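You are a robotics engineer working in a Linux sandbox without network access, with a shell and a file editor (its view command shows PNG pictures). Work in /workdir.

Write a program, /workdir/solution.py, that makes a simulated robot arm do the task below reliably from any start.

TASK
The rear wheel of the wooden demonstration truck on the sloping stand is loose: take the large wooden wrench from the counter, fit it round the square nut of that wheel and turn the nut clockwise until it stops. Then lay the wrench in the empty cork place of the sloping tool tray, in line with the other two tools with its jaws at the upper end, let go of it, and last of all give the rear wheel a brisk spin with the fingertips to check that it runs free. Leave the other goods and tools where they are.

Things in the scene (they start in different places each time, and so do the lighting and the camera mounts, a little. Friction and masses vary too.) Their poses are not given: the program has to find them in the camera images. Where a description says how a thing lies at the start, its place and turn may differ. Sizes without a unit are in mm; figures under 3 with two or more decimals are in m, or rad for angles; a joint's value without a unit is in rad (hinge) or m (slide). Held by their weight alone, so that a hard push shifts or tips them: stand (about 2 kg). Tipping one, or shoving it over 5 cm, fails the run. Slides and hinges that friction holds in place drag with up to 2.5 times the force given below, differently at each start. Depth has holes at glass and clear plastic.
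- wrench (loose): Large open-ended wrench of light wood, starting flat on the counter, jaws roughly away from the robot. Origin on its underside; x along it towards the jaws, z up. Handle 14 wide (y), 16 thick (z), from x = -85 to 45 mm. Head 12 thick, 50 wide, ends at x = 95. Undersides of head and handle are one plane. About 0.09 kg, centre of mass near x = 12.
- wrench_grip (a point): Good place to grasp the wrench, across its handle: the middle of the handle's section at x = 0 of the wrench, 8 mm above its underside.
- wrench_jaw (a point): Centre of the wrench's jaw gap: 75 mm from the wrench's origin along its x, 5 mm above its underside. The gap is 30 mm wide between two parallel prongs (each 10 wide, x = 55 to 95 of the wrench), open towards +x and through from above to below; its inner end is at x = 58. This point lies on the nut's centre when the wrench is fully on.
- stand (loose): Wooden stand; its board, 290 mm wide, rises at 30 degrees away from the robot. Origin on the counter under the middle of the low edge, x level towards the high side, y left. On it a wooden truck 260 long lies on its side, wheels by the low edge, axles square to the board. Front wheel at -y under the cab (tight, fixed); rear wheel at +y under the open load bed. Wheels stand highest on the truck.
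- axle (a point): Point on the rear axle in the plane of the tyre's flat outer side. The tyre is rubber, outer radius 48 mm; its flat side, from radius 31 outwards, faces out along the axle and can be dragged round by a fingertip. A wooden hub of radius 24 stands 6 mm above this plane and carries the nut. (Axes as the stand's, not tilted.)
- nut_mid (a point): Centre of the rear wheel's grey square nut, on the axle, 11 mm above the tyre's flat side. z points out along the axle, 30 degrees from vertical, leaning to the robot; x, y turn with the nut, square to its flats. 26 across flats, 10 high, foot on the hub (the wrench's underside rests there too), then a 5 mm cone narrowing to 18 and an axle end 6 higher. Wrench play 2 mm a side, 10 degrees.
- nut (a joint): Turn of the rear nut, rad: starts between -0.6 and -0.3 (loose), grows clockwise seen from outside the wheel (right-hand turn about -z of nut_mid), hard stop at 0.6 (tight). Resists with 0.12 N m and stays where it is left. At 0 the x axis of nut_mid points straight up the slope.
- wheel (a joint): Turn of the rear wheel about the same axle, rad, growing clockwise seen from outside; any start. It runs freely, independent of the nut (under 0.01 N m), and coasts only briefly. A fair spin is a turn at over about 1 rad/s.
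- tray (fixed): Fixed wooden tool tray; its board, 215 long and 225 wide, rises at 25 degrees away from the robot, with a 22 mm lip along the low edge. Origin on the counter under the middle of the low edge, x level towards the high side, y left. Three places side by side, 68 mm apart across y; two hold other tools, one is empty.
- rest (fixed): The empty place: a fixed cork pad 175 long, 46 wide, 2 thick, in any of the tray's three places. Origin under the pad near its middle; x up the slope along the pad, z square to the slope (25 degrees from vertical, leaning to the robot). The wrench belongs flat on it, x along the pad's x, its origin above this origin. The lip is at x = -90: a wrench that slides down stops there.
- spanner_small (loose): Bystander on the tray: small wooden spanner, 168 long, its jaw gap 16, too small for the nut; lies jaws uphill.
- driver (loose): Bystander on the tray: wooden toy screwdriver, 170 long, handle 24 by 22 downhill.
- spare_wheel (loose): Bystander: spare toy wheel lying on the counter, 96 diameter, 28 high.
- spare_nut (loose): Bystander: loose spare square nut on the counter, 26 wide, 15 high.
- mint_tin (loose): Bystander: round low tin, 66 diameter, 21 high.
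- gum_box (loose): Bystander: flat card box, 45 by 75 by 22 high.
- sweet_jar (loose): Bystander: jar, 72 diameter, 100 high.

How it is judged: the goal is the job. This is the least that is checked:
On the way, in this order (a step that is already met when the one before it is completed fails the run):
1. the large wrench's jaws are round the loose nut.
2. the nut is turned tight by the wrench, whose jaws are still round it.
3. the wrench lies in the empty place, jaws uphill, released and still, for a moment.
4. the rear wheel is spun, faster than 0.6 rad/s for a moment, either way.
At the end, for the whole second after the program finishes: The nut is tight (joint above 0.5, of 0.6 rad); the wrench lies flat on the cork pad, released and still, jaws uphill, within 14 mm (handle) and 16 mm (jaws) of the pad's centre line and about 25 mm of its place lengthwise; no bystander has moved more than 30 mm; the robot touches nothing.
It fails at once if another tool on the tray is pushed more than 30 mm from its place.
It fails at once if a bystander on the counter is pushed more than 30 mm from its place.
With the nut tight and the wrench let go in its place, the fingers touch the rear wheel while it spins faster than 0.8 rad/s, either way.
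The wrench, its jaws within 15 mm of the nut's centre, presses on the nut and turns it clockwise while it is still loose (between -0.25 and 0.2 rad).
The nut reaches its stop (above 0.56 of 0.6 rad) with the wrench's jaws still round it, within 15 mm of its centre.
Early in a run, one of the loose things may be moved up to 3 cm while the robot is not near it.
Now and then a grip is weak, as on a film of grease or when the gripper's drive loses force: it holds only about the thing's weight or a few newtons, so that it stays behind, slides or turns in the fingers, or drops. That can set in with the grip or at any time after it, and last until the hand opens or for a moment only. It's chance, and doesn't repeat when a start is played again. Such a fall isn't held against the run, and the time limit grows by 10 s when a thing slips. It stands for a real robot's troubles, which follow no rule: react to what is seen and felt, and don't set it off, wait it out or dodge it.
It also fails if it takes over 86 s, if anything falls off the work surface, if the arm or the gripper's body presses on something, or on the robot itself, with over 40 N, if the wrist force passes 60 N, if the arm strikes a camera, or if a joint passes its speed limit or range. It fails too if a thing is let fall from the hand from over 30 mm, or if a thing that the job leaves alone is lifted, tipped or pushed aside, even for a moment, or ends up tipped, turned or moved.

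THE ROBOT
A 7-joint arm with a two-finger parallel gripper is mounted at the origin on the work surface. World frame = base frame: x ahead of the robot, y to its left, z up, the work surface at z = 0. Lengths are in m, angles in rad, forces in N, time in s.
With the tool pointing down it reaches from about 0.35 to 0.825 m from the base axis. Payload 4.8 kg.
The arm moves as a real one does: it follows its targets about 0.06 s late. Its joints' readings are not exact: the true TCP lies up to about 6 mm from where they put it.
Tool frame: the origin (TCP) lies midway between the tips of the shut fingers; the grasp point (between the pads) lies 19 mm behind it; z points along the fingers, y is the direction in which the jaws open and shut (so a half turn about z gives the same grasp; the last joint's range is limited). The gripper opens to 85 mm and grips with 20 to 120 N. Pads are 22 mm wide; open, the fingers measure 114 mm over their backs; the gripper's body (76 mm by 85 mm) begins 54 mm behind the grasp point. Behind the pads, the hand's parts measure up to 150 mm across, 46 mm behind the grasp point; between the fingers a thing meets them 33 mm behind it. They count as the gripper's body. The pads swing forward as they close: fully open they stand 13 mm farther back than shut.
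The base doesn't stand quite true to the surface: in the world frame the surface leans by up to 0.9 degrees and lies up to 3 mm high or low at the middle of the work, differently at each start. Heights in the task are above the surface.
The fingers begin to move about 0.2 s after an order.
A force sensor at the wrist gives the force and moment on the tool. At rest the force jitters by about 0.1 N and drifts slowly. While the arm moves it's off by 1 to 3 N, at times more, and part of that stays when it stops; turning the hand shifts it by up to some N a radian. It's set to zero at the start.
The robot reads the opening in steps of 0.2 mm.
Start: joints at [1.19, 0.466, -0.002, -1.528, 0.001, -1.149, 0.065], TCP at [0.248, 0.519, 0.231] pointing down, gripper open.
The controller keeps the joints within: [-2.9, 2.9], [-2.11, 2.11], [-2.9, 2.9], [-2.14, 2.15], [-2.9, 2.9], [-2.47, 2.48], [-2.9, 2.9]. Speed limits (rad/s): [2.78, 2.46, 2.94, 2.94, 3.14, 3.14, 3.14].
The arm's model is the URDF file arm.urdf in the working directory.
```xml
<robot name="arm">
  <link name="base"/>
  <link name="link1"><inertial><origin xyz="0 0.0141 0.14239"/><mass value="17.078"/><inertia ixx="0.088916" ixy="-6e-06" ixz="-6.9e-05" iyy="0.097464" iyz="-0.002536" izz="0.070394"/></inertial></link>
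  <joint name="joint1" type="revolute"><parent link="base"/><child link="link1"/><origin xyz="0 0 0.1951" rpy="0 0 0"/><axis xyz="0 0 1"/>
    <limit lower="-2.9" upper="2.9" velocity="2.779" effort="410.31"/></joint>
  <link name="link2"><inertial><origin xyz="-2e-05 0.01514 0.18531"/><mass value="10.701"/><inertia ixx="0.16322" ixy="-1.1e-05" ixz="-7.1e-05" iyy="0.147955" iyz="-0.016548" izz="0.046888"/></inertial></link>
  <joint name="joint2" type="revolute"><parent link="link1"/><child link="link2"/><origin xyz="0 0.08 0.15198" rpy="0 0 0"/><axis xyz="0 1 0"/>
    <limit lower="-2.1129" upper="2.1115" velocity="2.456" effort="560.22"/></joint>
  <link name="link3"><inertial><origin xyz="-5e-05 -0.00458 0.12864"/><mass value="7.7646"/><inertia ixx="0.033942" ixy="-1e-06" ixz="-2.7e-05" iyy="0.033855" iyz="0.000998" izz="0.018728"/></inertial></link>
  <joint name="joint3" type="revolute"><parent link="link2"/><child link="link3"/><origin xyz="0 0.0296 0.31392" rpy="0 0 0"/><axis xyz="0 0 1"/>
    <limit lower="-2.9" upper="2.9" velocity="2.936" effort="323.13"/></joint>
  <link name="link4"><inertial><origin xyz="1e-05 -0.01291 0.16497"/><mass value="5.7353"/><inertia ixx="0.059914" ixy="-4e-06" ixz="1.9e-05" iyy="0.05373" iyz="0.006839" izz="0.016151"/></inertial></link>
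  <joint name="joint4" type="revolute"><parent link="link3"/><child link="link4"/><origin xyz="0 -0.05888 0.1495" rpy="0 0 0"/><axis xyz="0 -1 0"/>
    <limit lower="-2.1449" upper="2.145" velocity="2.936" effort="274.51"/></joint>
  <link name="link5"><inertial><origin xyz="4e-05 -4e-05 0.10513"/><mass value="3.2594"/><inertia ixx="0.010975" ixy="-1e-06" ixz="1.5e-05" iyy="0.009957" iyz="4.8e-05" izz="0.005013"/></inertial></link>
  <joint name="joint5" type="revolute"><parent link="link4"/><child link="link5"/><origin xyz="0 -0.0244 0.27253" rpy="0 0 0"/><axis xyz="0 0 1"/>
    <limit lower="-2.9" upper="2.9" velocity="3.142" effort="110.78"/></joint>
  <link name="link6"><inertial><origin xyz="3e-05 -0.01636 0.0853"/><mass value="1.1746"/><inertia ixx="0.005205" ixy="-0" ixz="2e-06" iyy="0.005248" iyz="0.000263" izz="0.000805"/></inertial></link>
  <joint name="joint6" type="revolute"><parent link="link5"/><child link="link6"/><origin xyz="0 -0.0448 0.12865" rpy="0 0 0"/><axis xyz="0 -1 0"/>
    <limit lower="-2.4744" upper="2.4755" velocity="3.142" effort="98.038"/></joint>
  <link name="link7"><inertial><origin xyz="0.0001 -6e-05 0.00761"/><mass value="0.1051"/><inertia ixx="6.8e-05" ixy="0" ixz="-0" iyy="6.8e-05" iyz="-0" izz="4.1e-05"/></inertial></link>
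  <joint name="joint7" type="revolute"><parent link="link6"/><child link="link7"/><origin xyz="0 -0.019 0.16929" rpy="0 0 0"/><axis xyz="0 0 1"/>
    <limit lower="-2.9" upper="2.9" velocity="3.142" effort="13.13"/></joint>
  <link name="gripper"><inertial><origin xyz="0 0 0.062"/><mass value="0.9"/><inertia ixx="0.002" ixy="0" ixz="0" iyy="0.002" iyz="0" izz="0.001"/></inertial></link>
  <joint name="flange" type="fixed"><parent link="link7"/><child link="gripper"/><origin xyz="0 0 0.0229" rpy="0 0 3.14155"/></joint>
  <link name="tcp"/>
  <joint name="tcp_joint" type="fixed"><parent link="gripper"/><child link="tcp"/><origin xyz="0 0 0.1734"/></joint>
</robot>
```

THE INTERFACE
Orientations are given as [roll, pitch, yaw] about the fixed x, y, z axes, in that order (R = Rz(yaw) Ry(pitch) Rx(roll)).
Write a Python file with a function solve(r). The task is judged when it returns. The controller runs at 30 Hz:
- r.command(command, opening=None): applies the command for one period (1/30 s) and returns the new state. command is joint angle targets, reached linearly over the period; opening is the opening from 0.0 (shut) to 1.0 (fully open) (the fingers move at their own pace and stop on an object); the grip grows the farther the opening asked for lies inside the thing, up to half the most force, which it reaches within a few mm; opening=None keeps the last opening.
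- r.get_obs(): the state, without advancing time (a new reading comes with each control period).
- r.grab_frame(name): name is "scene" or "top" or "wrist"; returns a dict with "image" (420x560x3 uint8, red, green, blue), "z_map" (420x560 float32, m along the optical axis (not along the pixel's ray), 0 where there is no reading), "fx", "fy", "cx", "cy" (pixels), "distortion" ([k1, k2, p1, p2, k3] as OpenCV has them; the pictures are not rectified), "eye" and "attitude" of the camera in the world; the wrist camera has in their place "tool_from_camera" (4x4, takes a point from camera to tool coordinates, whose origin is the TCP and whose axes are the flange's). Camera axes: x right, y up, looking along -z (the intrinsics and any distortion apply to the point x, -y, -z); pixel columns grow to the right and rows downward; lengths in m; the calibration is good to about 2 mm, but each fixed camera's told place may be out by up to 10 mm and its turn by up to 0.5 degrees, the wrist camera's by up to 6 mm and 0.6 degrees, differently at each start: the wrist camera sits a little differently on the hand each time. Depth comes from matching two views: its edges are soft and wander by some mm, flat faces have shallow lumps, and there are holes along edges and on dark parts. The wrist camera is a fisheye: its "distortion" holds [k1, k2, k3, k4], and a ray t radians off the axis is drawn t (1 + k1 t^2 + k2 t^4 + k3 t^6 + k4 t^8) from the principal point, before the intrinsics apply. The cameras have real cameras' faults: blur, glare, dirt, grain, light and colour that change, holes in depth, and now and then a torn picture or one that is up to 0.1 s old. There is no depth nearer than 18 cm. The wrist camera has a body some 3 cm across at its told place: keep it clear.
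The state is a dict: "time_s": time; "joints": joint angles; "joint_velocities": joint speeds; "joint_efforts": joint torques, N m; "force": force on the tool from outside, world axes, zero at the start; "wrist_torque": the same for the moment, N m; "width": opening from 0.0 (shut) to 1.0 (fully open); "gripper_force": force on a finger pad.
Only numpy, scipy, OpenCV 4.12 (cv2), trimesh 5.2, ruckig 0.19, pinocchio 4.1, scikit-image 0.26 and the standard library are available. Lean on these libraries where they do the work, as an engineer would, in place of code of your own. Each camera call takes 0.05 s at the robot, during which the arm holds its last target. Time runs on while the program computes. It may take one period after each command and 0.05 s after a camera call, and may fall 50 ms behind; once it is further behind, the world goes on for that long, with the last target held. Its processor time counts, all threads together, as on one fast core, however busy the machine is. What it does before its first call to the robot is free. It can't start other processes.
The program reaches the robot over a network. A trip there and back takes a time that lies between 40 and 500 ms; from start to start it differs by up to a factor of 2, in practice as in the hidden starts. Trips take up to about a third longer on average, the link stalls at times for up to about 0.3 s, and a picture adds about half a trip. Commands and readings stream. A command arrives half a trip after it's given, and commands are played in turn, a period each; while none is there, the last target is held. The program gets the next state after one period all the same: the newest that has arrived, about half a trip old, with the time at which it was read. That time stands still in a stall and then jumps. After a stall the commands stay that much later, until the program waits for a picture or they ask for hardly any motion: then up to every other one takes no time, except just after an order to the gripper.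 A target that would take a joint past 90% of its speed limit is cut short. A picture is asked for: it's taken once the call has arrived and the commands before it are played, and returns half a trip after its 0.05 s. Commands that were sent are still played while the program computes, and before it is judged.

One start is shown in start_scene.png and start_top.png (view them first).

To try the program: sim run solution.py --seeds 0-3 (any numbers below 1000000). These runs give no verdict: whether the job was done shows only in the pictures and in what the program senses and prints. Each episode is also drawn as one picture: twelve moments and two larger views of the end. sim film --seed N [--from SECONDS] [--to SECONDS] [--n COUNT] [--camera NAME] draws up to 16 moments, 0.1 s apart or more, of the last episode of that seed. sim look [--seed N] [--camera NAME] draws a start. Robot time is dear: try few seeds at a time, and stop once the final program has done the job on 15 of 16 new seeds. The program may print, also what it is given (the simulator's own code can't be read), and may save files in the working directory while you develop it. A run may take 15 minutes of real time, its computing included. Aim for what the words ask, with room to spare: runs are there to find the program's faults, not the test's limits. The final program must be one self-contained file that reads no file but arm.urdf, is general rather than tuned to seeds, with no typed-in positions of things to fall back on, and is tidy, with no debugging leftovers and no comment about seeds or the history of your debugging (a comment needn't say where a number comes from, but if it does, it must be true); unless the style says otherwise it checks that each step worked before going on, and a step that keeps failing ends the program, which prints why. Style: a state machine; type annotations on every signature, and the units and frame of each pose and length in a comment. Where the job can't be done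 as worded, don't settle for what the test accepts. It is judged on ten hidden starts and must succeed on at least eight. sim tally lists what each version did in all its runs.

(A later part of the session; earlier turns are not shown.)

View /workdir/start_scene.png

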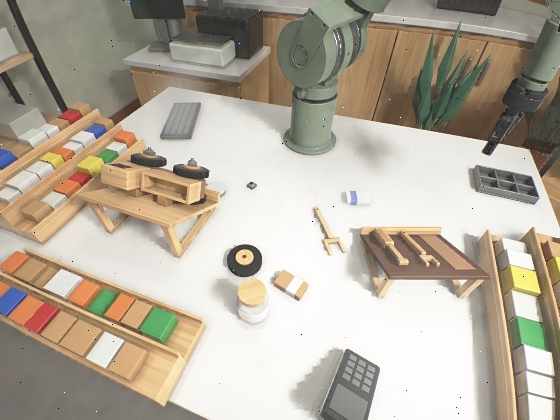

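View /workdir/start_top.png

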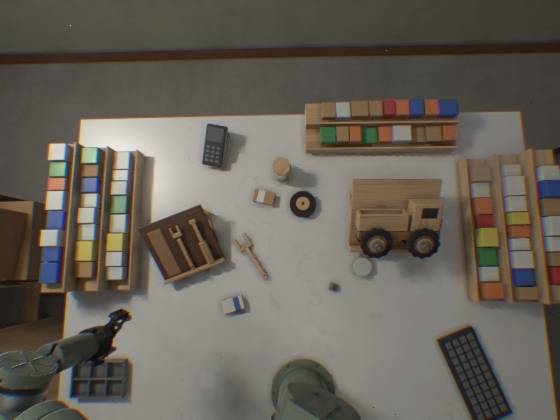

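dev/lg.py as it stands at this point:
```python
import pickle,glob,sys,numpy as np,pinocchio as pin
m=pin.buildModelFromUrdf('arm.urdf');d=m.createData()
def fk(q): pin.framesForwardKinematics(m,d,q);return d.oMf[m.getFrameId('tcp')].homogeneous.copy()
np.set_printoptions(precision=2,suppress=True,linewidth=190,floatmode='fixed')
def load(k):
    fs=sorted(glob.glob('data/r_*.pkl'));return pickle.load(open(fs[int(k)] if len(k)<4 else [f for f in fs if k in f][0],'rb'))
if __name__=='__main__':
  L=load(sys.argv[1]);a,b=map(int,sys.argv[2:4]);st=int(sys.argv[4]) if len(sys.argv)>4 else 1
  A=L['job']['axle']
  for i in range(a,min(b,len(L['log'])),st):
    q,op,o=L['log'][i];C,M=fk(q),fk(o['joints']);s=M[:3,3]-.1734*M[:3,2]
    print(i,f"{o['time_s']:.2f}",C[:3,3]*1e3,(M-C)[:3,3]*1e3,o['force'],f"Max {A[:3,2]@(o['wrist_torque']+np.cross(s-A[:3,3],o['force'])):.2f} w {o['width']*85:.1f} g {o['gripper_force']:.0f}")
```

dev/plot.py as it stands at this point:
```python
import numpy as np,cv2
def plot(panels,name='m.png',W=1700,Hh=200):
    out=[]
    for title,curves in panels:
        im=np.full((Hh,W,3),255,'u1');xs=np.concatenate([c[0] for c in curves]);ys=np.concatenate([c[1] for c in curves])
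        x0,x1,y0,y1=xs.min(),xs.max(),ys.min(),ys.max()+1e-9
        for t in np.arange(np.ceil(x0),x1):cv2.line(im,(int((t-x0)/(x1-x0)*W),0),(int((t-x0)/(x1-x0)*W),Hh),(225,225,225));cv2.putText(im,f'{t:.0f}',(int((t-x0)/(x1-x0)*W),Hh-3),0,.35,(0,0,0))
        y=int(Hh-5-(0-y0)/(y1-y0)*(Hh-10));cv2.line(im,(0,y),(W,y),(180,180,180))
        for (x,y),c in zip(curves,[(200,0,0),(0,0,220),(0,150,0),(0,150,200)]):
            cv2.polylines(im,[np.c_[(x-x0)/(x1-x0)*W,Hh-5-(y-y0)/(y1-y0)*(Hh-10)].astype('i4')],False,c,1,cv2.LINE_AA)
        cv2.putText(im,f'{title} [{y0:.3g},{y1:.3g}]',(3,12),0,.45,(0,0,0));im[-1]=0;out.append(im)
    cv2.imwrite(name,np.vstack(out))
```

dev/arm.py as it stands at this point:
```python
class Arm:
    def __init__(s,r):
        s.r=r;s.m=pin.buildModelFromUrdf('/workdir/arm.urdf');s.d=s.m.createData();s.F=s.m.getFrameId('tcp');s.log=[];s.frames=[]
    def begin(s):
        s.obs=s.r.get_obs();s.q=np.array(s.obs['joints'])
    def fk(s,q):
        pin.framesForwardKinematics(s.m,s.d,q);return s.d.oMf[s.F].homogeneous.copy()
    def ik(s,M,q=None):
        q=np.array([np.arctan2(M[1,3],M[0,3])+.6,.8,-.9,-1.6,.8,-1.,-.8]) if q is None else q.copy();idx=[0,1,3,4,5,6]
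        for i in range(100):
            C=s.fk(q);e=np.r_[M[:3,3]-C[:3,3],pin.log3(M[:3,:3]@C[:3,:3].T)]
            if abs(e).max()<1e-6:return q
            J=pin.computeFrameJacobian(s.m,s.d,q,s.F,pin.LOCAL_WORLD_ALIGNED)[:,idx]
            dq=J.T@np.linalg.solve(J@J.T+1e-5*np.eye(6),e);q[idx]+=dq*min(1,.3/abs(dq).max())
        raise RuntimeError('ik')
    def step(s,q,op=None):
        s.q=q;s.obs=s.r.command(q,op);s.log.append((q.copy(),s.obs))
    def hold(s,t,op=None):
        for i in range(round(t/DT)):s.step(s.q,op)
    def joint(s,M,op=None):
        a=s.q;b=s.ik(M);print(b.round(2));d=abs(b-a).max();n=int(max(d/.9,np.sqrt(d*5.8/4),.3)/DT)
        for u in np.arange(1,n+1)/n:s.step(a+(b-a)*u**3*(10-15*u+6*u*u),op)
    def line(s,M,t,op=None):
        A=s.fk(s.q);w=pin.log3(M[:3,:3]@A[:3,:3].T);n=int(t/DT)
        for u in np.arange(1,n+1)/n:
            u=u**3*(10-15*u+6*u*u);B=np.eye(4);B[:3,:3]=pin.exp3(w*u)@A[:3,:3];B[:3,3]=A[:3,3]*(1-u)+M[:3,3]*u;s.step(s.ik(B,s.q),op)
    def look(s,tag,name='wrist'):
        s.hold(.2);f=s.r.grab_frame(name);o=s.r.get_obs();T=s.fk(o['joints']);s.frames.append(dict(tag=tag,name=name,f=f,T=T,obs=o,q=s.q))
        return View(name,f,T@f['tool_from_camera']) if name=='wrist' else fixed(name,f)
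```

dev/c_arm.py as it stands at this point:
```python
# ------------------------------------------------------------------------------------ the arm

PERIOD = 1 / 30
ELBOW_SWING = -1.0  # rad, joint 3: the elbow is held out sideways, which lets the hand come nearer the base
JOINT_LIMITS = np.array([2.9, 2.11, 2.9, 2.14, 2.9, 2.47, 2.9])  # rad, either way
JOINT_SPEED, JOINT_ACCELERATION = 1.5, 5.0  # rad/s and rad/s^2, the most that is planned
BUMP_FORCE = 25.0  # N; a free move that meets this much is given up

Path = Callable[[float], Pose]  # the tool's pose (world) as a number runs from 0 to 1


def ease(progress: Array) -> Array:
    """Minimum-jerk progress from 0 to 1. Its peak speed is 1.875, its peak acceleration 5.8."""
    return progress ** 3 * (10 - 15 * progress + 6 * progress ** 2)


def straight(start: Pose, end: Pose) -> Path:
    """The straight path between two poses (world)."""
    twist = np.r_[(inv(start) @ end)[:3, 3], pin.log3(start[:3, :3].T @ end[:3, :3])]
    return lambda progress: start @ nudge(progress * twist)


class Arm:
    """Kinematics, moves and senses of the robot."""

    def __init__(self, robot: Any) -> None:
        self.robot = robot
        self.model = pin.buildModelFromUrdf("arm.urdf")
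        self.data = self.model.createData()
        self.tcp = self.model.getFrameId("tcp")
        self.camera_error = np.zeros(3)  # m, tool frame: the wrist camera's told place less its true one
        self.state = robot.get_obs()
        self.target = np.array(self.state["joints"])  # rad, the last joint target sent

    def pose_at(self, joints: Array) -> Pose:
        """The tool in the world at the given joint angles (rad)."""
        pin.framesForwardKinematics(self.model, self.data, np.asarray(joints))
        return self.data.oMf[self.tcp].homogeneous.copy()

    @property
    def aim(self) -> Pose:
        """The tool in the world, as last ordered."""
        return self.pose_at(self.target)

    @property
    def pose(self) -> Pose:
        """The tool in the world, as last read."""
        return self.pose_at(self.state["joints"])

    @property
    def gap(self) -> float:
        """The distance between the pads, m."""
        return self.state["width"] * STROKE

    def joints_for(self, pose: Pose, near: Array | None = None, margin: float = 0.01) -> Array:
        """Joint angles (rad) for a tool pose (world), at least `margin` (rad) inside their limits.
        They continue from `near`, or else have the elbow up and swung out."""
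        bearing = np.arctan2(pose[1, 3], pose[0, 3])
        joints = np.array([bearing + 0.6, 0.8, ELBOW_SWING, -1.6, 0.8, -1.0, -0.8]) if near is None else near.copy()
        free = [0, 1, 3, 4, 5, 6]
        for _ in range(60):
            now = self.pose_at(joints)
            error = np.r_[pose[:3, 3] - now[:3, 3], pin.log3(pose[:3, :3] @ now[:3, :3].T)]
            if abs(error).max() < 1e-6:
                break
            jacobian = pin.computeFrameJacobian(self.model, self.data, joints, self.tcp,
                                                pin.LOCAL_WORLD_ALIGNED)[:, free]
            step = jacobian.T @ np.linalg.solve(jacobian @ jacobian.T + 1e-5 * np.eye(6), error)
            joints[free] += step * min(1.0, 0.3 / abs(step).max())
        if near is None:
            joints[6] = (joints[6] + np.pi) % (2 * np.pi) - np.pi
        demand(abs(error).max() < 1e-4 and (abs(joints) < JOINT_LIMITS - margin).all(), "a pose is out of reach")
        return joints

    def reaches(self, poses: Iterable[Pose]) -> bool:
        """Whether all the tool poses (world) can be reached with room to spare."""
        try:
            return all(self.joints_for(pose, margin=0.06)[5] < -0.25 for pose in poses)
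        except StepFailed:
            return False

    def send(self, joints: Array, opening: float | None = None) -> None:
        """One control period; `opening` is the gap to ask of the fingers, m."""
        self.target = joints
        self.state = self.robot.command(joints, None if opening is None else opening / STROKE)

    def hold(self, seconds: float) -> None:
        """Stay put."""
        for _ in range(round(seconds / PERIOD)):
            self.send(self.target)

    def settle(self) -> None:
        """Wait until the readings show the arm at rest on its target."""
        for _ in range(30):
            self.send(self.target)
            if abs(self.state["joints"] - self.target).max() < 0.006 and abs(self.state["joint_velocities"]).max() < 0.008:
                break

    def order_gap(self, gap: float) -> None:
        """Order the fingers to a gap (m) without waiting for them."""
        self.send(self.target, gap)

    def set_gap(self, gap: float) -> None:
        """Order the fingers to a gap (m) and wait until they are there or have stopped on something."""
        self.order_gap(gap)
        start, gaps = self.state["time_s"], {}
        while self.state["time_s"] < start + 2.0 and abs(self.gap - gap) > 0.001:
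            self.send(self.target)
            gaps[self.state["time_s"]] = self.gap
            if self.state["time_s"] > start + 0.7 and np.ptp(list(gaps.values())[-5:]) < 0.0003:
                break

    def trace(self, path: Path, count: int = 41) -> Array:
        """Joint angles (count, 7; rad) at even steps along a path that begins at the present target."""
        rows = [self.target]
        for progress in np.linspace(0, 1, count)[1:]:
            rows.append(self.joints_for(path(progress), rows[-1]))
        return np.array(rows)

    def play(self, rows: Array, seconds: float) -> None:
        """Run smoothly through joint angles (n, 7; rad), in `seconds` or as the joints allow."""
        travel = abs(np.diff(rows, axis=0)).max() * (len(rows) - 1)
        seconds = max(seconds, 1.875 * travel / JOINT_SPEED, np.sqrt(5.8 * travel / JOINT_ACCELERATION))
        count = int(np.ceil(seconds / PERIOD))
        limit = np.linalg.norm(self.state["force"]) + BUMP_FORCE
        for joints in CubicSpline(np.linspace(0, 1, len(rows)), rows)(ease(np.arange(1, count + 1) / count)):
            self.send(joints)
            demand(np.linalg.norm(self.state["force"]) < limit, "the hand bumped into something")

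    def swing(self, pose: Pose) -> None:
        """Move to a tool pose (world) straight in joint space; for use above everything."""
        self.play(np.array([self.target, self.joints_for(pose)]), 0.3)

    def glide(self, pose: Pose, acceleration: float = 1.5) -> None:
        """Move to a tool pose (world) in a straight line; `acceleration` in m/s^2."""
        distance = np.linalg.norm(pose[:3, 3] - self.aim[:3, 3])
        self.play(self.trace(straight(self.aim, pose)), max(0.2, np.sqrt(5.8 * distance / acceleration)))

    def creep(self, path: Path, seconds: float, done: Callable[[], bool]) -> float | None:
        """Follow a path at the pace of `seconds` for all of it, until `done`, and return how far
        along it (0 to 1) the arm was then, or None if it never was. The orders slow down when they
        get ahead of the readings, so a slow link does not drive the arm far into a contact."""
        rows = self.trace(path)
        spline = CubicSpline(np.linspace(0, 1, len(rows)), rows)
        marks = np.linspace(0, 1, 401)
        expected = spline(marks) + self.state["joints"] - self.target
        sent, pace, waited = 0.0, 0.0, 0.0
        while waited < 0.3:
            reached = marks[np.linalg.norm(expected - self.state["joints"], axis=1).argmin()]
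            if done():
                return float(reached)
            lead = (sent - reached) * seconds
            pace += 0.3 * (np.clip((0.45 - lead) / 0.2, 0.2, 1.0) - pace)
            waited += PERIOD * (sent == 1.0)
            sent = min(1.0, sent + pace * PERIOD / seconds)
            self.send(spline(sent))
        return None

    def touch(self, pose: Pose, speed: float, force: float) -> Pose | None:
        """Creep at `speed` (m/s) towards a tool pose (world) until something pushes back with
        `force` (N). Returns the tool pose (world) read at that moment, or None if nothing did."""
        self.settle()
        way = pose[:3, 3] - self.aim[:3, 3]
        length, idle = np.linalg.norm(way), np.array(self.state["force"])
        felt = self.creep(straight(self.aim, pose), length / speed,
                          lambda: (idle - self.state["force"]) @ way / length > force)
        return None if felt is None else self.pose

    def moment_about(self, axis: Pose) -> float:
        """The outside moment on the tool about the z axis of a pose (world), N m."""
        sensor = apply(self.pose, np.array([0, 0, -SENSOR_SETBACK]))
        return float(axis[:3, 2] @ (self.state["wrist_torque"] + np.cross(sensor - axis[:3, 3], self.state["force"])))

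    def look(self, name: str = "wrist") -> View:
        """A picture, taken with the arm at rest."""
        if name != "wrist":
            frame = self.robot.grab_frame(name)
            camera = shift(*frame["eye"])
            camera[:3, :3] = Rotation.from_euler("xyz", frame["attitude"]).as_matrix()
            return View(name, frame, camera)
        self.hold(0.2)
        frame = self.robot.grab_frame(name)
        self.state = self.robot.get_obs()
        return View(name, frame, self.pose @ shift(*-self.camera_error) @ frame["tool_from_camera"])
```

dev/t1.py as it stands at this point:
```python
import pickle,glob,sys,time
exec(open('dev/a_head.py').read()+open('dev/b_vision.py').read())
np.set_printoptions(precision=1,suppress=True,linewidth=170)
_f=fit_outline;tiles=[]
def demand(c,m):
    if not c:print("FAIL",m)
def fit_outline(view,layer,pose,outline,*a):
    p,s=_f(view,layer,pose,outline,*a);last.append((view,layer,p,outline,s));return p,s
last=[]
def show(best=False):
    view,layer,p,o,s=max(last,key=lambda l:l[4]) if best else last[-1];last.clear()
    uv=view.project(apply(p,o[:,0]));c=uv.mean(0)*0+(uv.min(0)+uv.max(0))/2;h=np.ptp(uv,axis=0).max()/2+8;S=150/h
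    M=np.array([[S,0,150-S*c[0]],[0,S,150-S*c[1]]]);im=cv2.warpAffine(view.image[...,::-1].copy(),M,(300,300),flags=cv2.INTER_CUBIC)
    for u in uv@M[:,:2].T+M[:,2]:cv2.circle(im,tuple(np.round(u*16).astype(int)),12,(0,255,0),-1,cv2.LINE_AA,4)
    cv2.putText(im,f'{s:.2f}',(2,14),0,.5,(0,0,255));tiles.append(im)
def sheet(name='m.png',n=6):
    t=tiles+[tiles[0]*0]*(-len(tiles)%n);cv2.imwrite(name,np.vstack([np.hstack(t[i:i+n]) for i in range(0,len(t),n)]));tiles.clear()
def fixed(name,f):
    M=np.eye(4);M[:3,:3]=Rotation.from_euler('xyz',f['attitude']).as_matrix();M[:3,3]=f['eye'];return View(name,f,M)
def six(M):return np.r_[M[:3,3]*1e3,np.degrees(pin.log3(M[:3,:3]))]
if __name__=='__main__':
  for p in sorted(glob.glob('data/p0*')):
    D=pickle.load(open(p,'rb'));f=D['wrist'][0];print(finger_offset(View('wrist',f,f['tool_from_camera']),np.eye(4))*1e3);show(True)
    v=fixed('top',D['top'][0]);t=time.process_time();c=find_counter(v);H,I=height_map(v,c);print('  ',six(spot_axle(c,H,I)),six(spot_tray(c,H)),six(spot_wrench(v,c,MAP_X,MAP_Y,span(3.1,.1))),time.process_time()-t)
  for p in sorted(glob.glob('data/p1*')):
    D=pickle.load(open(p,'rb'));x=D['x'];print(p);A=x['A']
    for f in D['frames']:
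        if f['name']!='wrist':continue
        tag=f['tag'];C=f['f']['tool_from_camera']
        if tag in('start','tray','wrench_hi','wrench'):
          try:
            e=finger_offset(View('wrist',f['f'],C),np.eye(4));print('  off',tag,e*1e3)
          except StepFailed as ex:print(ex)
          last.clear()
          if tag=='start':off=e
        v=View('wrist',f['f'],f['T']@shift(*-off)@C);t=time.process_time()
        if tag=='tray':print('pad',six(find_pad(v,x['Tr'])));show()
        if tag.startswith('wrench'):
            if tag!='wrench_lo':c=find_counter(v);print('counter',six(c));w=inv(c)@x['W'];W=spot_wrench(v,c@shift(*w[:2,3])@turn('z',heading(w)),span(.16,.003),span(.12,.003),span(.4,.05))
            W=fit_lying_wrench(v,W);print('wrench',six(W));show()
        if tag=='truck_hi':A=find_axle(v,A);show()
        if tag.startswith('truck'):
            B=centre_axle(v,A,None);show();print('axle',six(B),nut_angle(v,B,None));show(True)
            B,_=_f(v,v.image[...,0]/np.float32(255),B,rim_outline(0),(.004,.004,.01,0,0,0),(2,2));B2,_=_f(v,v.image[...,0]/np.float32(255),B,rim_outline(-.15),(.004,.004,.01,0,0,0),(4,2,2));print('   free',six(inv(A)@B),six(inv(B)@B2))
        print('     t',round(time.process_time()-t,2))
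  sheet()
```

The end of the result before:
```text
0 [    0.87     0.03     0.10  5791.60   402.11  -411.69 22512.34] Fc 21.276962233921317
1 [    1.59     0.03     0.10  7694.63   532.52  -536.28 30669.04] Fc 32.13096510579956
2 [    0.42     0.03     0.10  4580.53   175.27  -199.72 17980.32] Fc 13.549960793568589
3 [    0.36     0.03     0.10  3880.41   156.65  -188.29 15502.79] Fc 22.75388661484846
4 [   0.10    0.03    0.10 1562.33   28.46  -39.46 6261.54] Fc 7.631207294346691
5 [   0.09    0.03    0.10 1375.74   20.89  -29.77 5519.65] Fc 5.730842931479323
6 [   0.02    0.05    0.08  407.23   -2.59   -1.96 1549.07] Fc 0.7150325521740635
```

```bash
cd /workdir; cat > dev/servo.py <<'E'
import numpy as np
KP=np.array([5800,7700,4600,3900,1560,1380,400.]);KD=np.array([410,535,200,188,39,30,3.]);M=np.array([23,64,11.4,11,1.5,.6,.05]);FC=np.array([21.3,32.1,13.6,22.7,7.6,5.7,.72]);B=np.array([17,32,11,26,3.8,2,.2])
EF=np.array([410,560,323,274,110,98,13.])
def sim(tc,U,tt,mode,L,L2=None,M=M):
    h=tt[1]-tt[0];u=np.stack([np.interp(tt,tc,U[:,j]) for j in range(7)],1);q=u[0].copy();f=q.copy();v=0*q;I=0*q;Q=[];E=[]
    for k in range(len(tt)):
        fd=(u[k]-f)/.03;f=f+fd*h;e=f-q
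        if mode=='state':I=np.clip(I+4*KP*e*h,-L,L);o=I
        elif mode=='out':I=np.clip(I+4*KP*e*h,-L2,L2);o=np.clip(I,-L,L)
        elif mode=='cond':I=np.clip(I+4*KP*e*h*(abs(e)<L),-L2,L2);o=I
        tau=KP*e+KD*(fd-v)+o
        stuck=(v==0)&(abs(tau)<1.2*FC);vn=v+h*(tau-B*v)/M;dv=h*FC/M;v=np.where(stuck,0,np.sign(vn)*np.maximum(abs(vn)-dv,0));q=q+v*h
        Q.append(q);E.append(tau)
    return np.array(Q),np.array(E)
E
cat > dev/id4.py <<'E'
import sys;sys.path.insert(0,'dev')
from lg import *
from servo import *
from plot import plot
log=pickle.load(open(sorted(glob.glob('data/p1*'))[2],'rb'))['log']
t=np.array([o['time_s'] for q,o in log]);n=np.searchsorted(t,14.8);log=log[:n];t=t[:n];U=np.array([q for q,o in log]);Q=np.array([o['joints'] for q,o in log]);E=np.array([o['joint_efforts'] for q,o in log])
G=np.array([pin.computeGeneralizedGravity(m,d,q).copy() for q in Q]);tc=t*0
cuts=[0]+list(np.nonzero(np.diff(t)>.12)[0]+1)+[len(t)]
for a,b in zip(cuts,cuts[1:]):k=np.arange(b-a);tc[a:b]=np.median(t[a:b]-k/30)+k/30
tt=np.arange(0,t[-1],.002);R={}
for name,a in dict(none=('state',1e9),s10=('state',EF*.1),s20=('state',EF*.2),o10=('out',EF*.1,1e9),c5=('cond',.005,1e9),c8=('cond',.008,1e9)).items():
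    q,e=sim(tc+.11,U,tt,*a);R[name]=q,e;S=lambda x:np.stack([np.interp(t,tt,x[:,j]) for j in range(7)],1)
    print(name,np.median(abs(S(e)-E+G),0),np.mean(abs(S(e)-E+G),0))
u=np.interp(tt,tc+.14,U[:,1]);P=[]
for name,(q,e) in R.items():P+=[(name,[(t,np.clip(E[:,1]-G[:,1],-90,90)),(tt,np.clip(e[:,1],-90,90))])]
plot(P)
E
python3 dev/id4.py
```

View /workdir/m.png

```text
none [ 5.30 10.06  6.83  3.23  0.16  0.09  0.01] [ 8.72 14.11  7.65  4.03  0.40  0.27  0.03]
s10 [ 5.09  7.08 11.25  3.98  0.15  0.09  0.01] [ 8.66 10.48  9.62  8.34  0.40  0.27  0.03]
s20 [5.28 9.14 6.83 3.24 0.16 0.09 0.01] [ 8.72 12.85  7.65  4.03  0.40  0.27  0.03]
o10 [4.80 6.23 4.73 2.02 0.16 0.09 0.01] [ 8.48 10.46  5.45  3.69  0.42  0.27  0.03]
c5 [ 1.45  7.65 12.39  6.37  0.17  0.09  0.01] [ 2.93 12.28 14.27 16.66  0.42  0.30  0.03]
c8 [ 4.62 11.33  4.59  3.01  0.18  0.09  0.01] [ 8.31 15.27  5.75  5.72  0.44  0.27  0.03]
```

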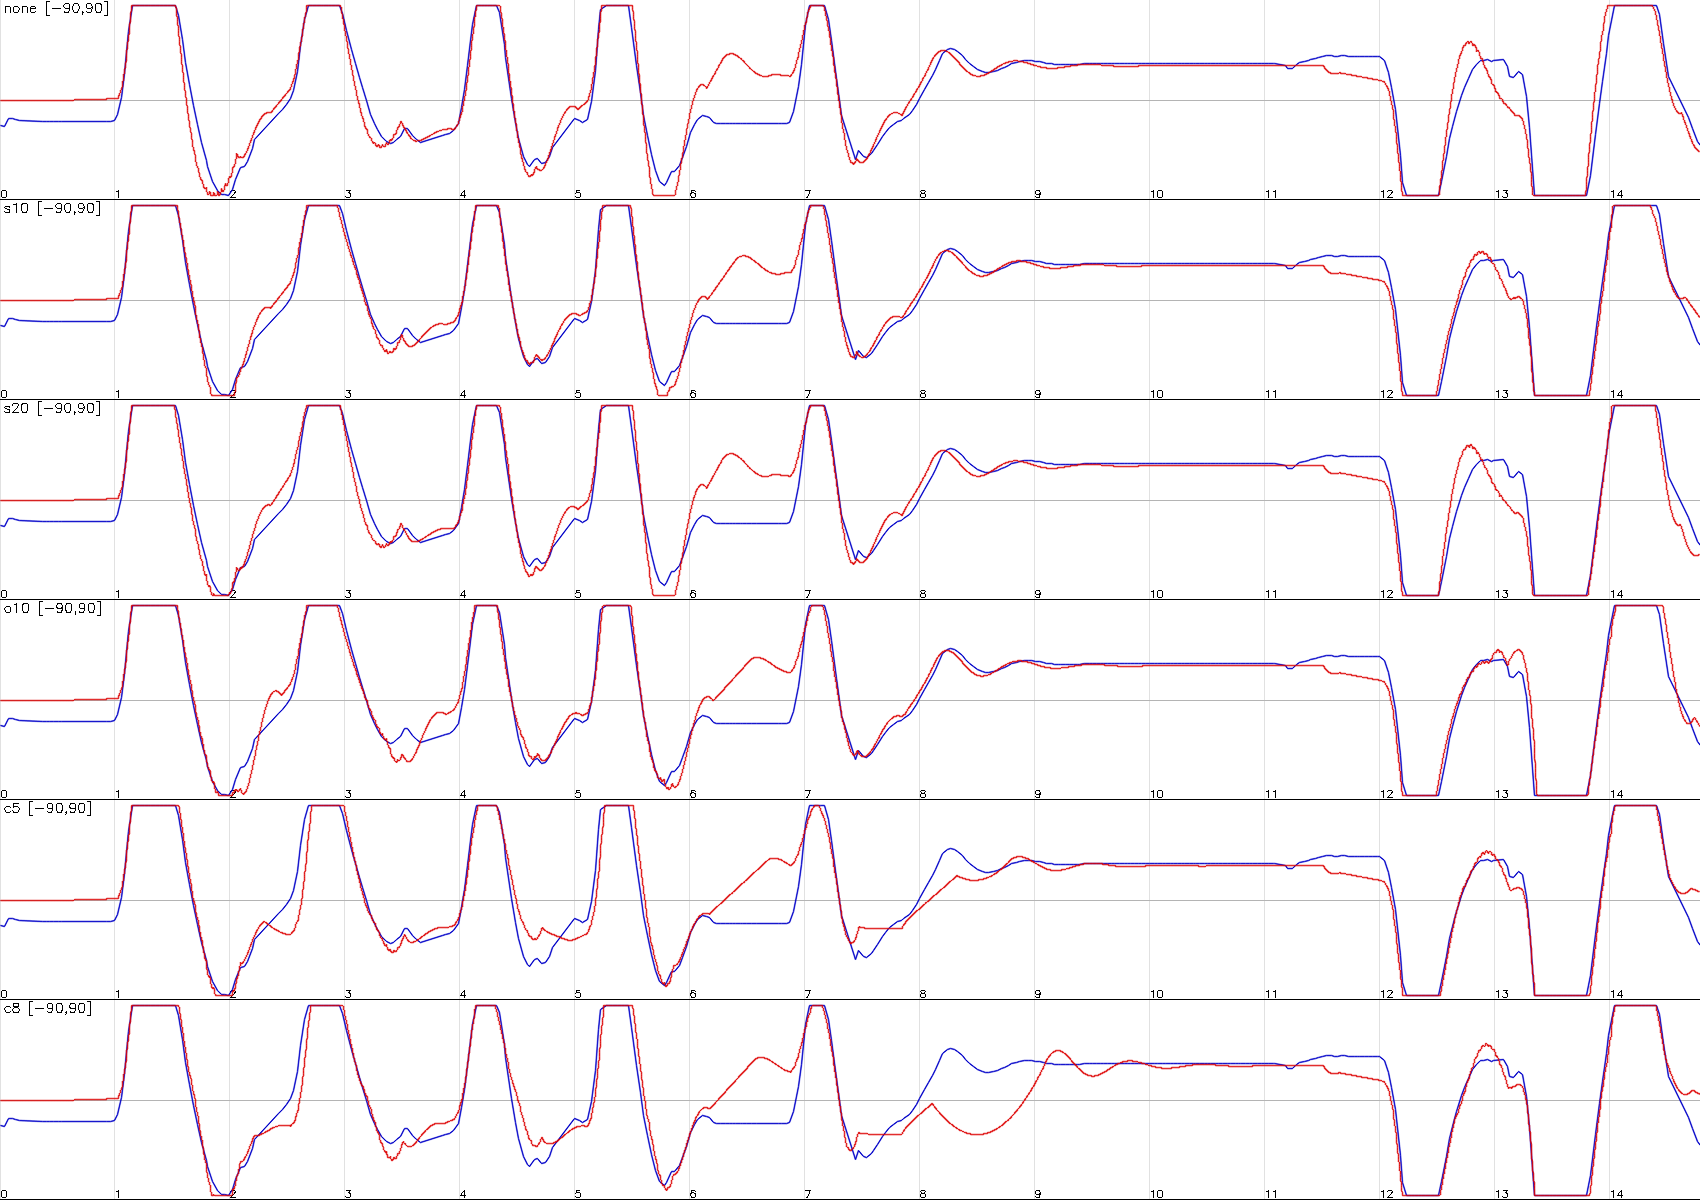

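```bash
cd /workdir; python3 - <<'E'
s=open('dev/c_arm.py').read()
s=s.replace('''class Arm:
''','''class Servo:
    """A model of the joints' PID servos, run backwards: it gives the lead on the targets that
    supplies the torque for inertia and friction, so that the arm neither overshoots nor sticks.
    The figures were fitted to the arm's logged responses (joint 7's inertia and damping are guesses)."""

    STIFFNESS = np.array([5800, 7700, 4600, 3900, 1560, 1380, 400.0])  # N m/rad
    DAMPING = np.array([410, 535, 200, 188, 39, 30, 3.0])  # N m s/rad
    RESET_RATE = 4.0  # 1/s, integral gain over stiffness
    INERTIA = np.array([23, 64, 11.4, 11, 1.5, 0.6, 0.05])  # kg m^2
    FRICTION = np.array([21.3, 32.1, 13.6, 22.7, 7.6, 5.7, 0.7])  # N m

    def __init__(self) -> None:
        self.speed, self.lead = np.zeros(7), np.zeros(7)  # rad/s, rad
        self.friction, self.integral = np.zeros(7), np.zeros(7)  # N m

    def rest(self, torque: Array) -> None:
        """Start from rest, with the servos giving `torque` (N m) beyond the arm's weight."""
        self.friction = np.clip(torque, -self.FRICTION, self.FRICTION)
        self.integral = self.friction - self.STIFFNESS * self.lead

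    def lead_for(self, step: Array) -> Array:
        """The lead (rad) for a period in which the joints are to move by `step` (rad)."""
        speed = step / PERIOD
        self.friction = np.clip(self.friction + self.FRICTION * step / 1e-4, -self.FRICTION, self.FRICTION)
        torque = self.INERTIA * (speed - self.speed) / PERIOD + self.friction
        drag, reset = self.DAMPING / PERIOD, self.STIFFNESS * self.RESET_RATE * PERIOD
        self.lead = (torque - self.integral + drag * self.lead) / (self.STIFFNESS + drag + reset / 2)
        self.integral = np.clip(self.integral + reset * self.lead, -2 * self.FRICTION, 2 * self.FRICTION)
        self.speed = speed
        return self.lead


class Arm:
''')
s=s.replace('''        self.state = robot.get_obs()
''','''        self.servo = Servo()
        self.state = robot.get_obs()
''',1)
s=s.replace('''        self.target = joints
        self.state = self.robot.command(joints, None if opening is None else opening / STROKE)''','''        order = joints + self.servo.lead_for(joints - self.target)
        self.target = joints
        self.state = self.robot.command(order, None if opening is None else opening / STROKE)''')
open('dev/c_arm.py','w').write(s)
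E
cat > dev/id5.py <<'E'
import sys;sys.path.insert(0,'dev')
import servo
from servo import *
from plot import plot
exec(open('dev/a_head.py').read()+open('dev/c_arm.py').read())
D=[np.zeros(7)]*5
def mv(d,T,h=12):
    a=D[-1];n=int(T*30);D.extend(a+d*u for u in ease(np.arange(1,n+1)/n));D.extend([D[-1]]*h)
mv(.6,.9);mv(-.2,.7);mv(.12,.7);mv(-.02,.4)
for i in range(45):D.append(D[-1]+.008/30)
D.extend([D[-1]]*6);mv(-.004,.3);mv(.004,.3)
D=np.array(D);tc=np.arange(len(D))/30;tt=np.arange(0,tc[-1],.002);P=[]
S=Servo();U=np.array([D[0]]+[b+S.lead_for(b-a) for a,b in zip(D,D[1:])])
ref=np.stack([np.interp(tt,tc,D[:,j]) for j in range(7)],1)
from scipy.signal import lfilter
a=np.exp(-.002/.03);ref=lfilter([1-a],[1,-a],ref,axis=0)
R=[sim(tc,D,tt,'state',2*FC)[0],sim(tc,U,tt,'state',2*FC)[0],sim(tc,U,tt,'state',EF*.1)[0],sim(tc,U,tt,'state',3*FC,M=M*1.1)[0]]
for j in(0,1,2,3,4):P+=[(f'j{j}',[(tt,np.clip(r[:,j]-ref[:,j],-.01,.01)) for r in R])]
plot(P+[('ref',[(tt,ref[:,0])])])
E
python3 dev/id5.py
```

View /workdir/m.png

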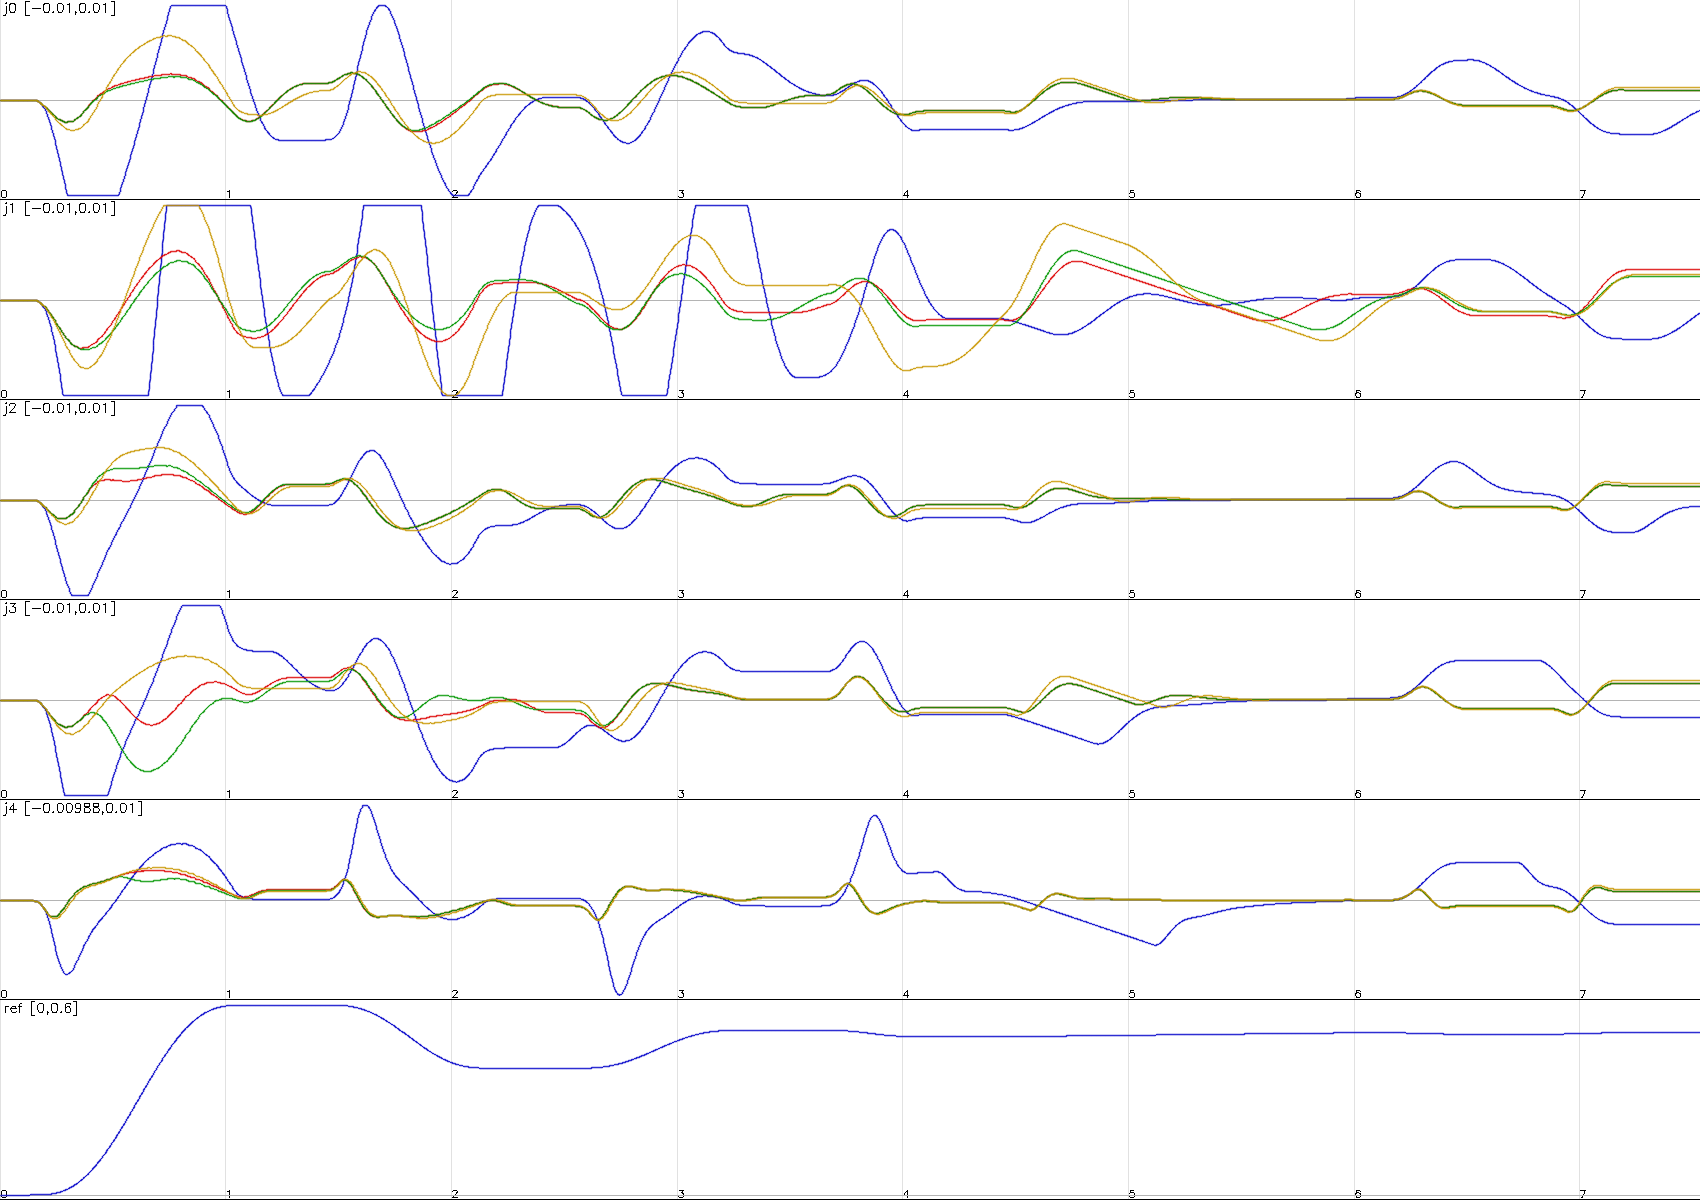

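```bash
cd /workdir; sed -i 's/U=np.array(\[D\[0\]\]+\[b+S.lead_for(b-a) for a,b in zip(D,D\[1:\])\])/U=np.array([a+S.lead_for(b-a) for a,b in zip(D,D[1:])]+[D[-1]])/' dev/id5.py
python3 - <<'E'
s=open('dev/c_arm.py').read()
s=s.replace("order = joints + self.servo.lead_for(joints - self.target)","order = self.target + self.servo.lead_for(joints - self.target)  # a period behind, as the lead must look ahead")
s=s.replace("torque = self.INERTIA * (speed - self.speed) / PERIOD + self.friction","torque = self.INERTIA * (speed - self.speed) / PERIOD + 0.85 * self.friction")
s=s.replace("self.integral = self.friction - self","self.integral = 0.85 * self.friction - self")
s=s.replace("(self.STIFFNESS + drag + reset / 2)","(self.STIFFNESS + drag + reset)")
open('dev/c_arm.py','w').write(s)
E
python3 dev/id5.py
```

View /workdir/m.png

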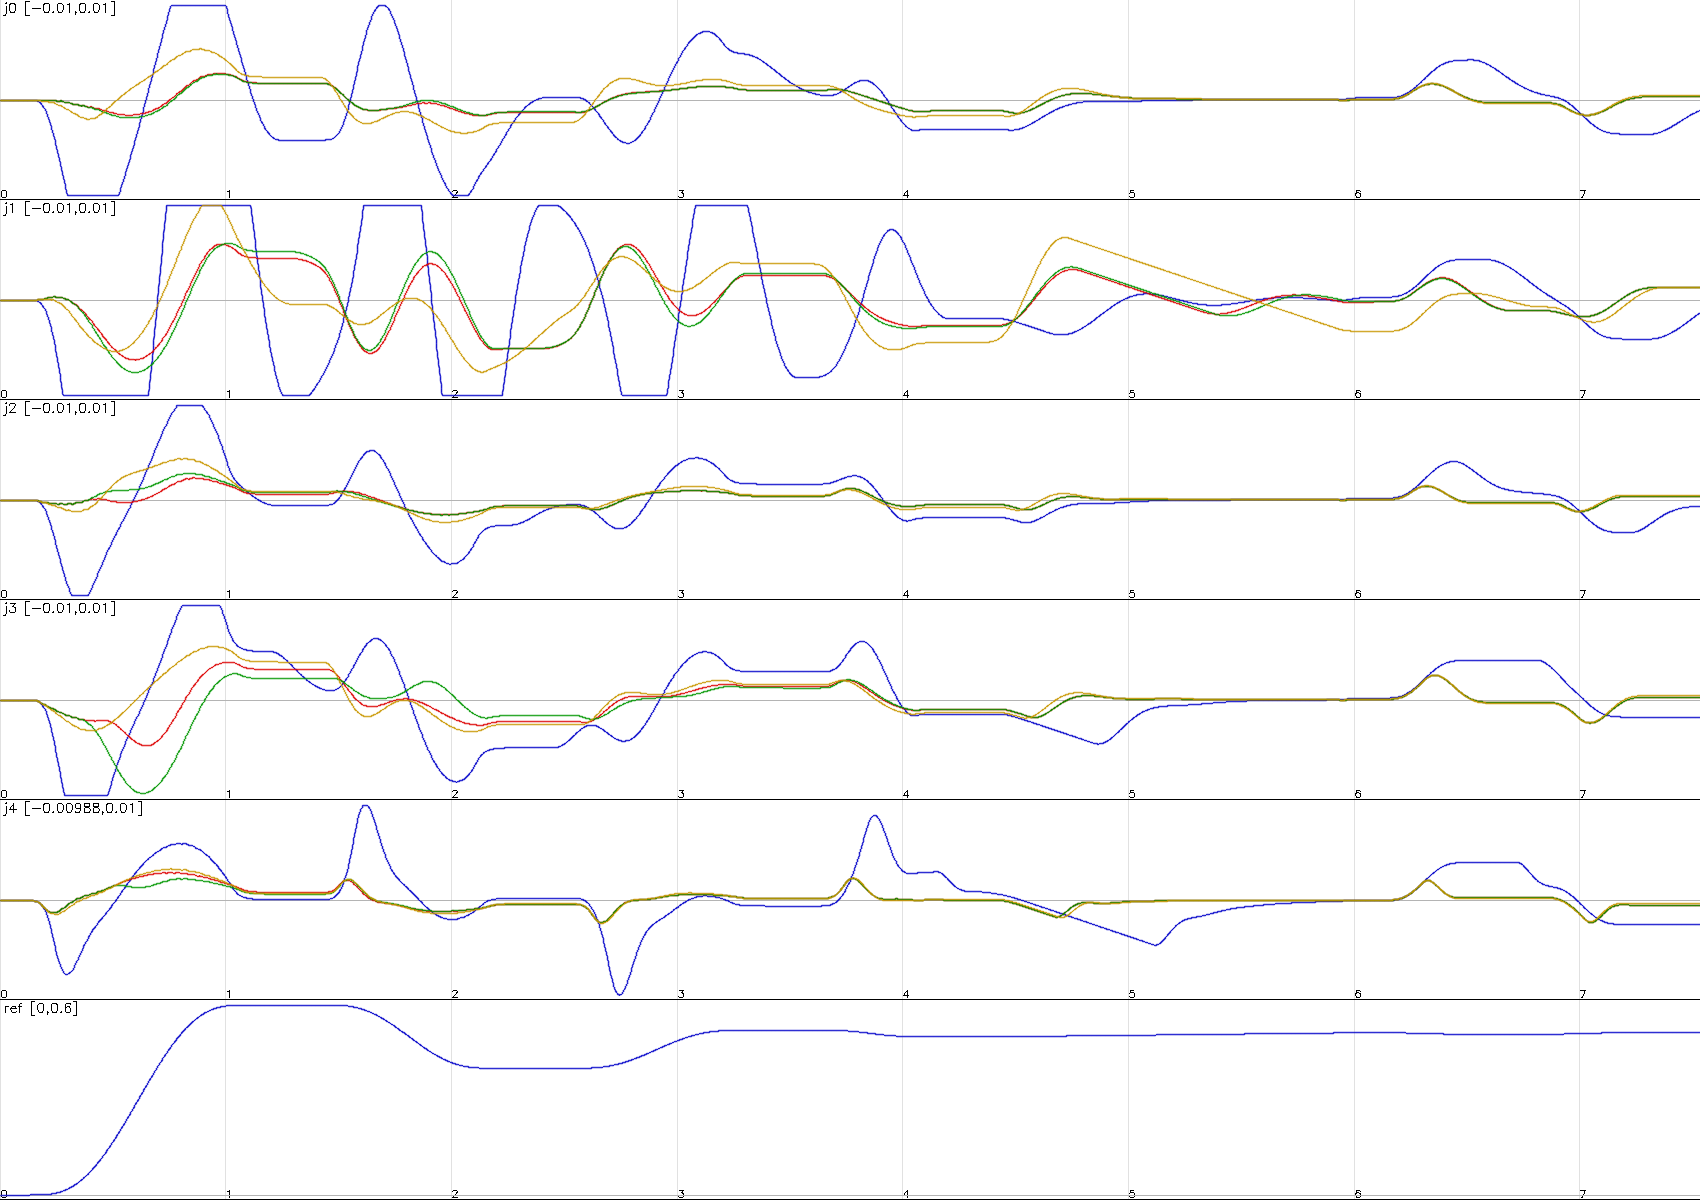

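```bash
cd /workdir; python3 - <<'E'
s=open('dev/c_arm.py').read()
a=s.index("    def __init__(self) -> None:\n        self.speed");b=s.index("class Arm:")
s=s[:a].rstrip('\n')+'''
    VISCOSITY = np.array([17, 32, 11, 26, 3.8, 2, 0.2])  # N m s/rad

    def __init__(self) -> None:
        self.speed, self.lead = np.zeros(7), np.zeros(7)  # rad/s, rad
        self.friction, self.integral = np.zeros(7), np.zeros(7)  # N m

    def rest(self, lead: Array, torque: Array) -> None:
        """Start from rest, with the orders `lead` (rad) ahead of the joints and the servos giving
        `torque` (N m) beyond the arm's weight."""
        self.lead, self.integral = lead, torque - self.STIFFNESS * lead
        self.friction = np.clip(torque, -self.FRICTION, self.FRICTION)

    def lead_for(self, step: Array) -> Array:
        """The lead (rad) for a period in which the joints are to move by `step` (rad)."""
        speed = step / PERIOD
        self.friction = np.clip(self.friction + self.FRICTION * step / 1e-4, -self.FRICTION, self.FRICTION)
        torque = self.INERTIA * (speed - self.speed) / PERIOD + self.VISCOSITY * self.speed + FG * self.friction
        drag, reset = DG * self.DAMPING / PERIOD, self.STIFFNESS * self.RESET_RATE * PERIOD
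        self.lead = (torque - self.integral + drag * self.lead) / (self.STIFFNESS + drag + reset / 2)
        self.integral = np.clip(self.integral + reset * self.lead, -2 * self.FRICTION, 2 * self.FRICTION)
        self.speed = speed
        return self.lead


'''+s[b:]
s=s.replace("and joint 7's inertia","XX").replace("(joint 7's inertia and damping are guesses)","; joint 7's are rough").replace("responses ;","responses;")
open('dev/c_arm.py','w').write(s)
E
cat > dev/id6.py <<'E'
import sys;sys.path.insert(0,'dev')
from servo import *
from scipy.special import betainc
exec(open('dev/a_head.py').read()+open('dev/c_arm.py').read())
np.set_printoptions(precision=1,suppress=True,linewidth=170)
for ab in((3,3),(3,4),(3,5)):
 for FG,DG in((.85,1),(1,1),(.85,.75),(1,.75),(.7,.75)):
  D=[np.zeros(7)]*5;ends=[]
  for d,T in((.6,1),(-.2,.8),(.12,.8),(.05,.6),(-.02,.5),(.004,.3)):
    a=D[-1];n=int(T*30);D.extend(a+d*u for u in betainc(*ab,np.arange(1,n+1)/n));D.extend([D[-1]]*20);ends.append((len(D)-15,np.sign(d)))
  D=np.array(D);tc=np.arange(len(D))/30;tt=np.arange(0,tc[-1],.003)
  S=Servo();U=np.array([a+S.lead_for(b-a) for a,b in zip(D,D[1:])]+[D[-1]]);q=sim(tc,U,tt,'state',2*FC)[0]
  e=np.array([(q[int(k/30/.003)]-D[k])*s for k,s in ends])*1e3;print(ab,FG,DG,e[:,0],e[:,1],e[:,3])
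E
python3 dev/id6.py
```

```text
(3, 3) 0.85 1 [-0.2  0.   0.   0.3  0.5  0.7] [0.6 1.2 0.4 1.3 1.4 3.3] [-0.4 -0.1 -0.1  0.1  0.1  0.2]
(3, 3) 1 1 [-0.1  0.1  0.1  0.2  0.6  1.5] [0.9 1.5 0.7 1.6 1.8 5.8] [-0.3 -0.   0.   0.1  0.3  1.3]
(3, 3) 0.85 0.75 [1.3 1.1 0.8 0.6 0.5 0.4] [ 3.5  4.8  3.1  4.3 -0.1  0.5] [0.3 0.5 0.3 0.3 0.2 0.2]
(3, 3) 1 0.75 [1.3 1.2 0.8 0.6 0.6 0.9] [3.8 4.9 3.2 4.2 0.5 1.5] [0.5 0.5 0.4 0.2 0.4 0.9]
(3, 3) 0.7 0.75 [1.2 1.1 0.7 0.6 0.5 0.1] [ 3.   4.7  2.9  4.3 -0.1  0.6] [ 0.2  0.4  0.3  0.3  0.  -0.2]
(3, 4) 0.85 1 [-0.6 -0.4 -0.2  0.2  0.5  0.9] [-0.5  0.4 -0.2  0.9  1.7  4.3] [-0.1 -0.3 -0.2  0.   0.1  0.4]
(3, 4) 1 1 [-0.6 -0.4 -0.2  0.2  0.7  1.9] [-0.   0.6 -0.1  1.   2.2  6.9] [-0.1 -0.3 -0.2  0.   0.4  1.6]
(3, 4) 0.85 0.75 [0.3 0.7 0.6 0.6 0.6 0.5] [2.7 5.2 3.1 4.5 1.1 2. ] [-0.3  0.1  0.1  0.2  0.3  0.2]
(3, 4) 1 0.75 [0.3 0.8 0.6 0.6 0.7 1.2] [3.1 5.3 3.3 4.4 1.8 5.5] [-0.2  0.2  0.2  0.2  0.5  1.1]
(3, 4) 0.7 0.75 [0.2 0.7 0.5 0.6 0.5 0.2] [2.2 5.1 3.  4.5 0.5 0.7] [-0.4  0.   0.   0.2  0.  -0.2]
(3, 5) 0.85 1 [ 0.1 -0.4 -0.4  0.2  0.6  1.1] [-0.7  0.8 -0.2  1.1  2.2  5.7] [ 0.   0.  -0.  -0.1  0.2  0.5]
(3, 5) 1 1 [ 0.1 -0.5 -0.3  0.2  0.9  2.3] [-0.4  0.9 -0.1  1.2  2.8  7.5] [ 0.   0.   0.  -0.1  0.5  2. ]
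(3, 5) 0.85 0.75 [-0.3  0.6  0.6  0.7  0.7  0.7] [2.9 4.5 3.3 4.5 1.8 4.1] [-0.6 -0.1 -0.1  0.3  0.3  0.3]
(3, 5) 1 0.75 [-0.2  0.7  0.6  0.7  0.8  1.5] [3.4 4.6 3.4 4.6 2.6 7.2] [-0.5 -0.   0.   0.3  0.6  1.3]
(3, 5) 0.7 0.75 [-0.3  0.5  0.5  0.7  0.6  0.2] [2.4 4.4 3.3 4.5 1.1 1.1] [-0.6 -0.2 -0.2  0.3  0.1 -0.2]
```

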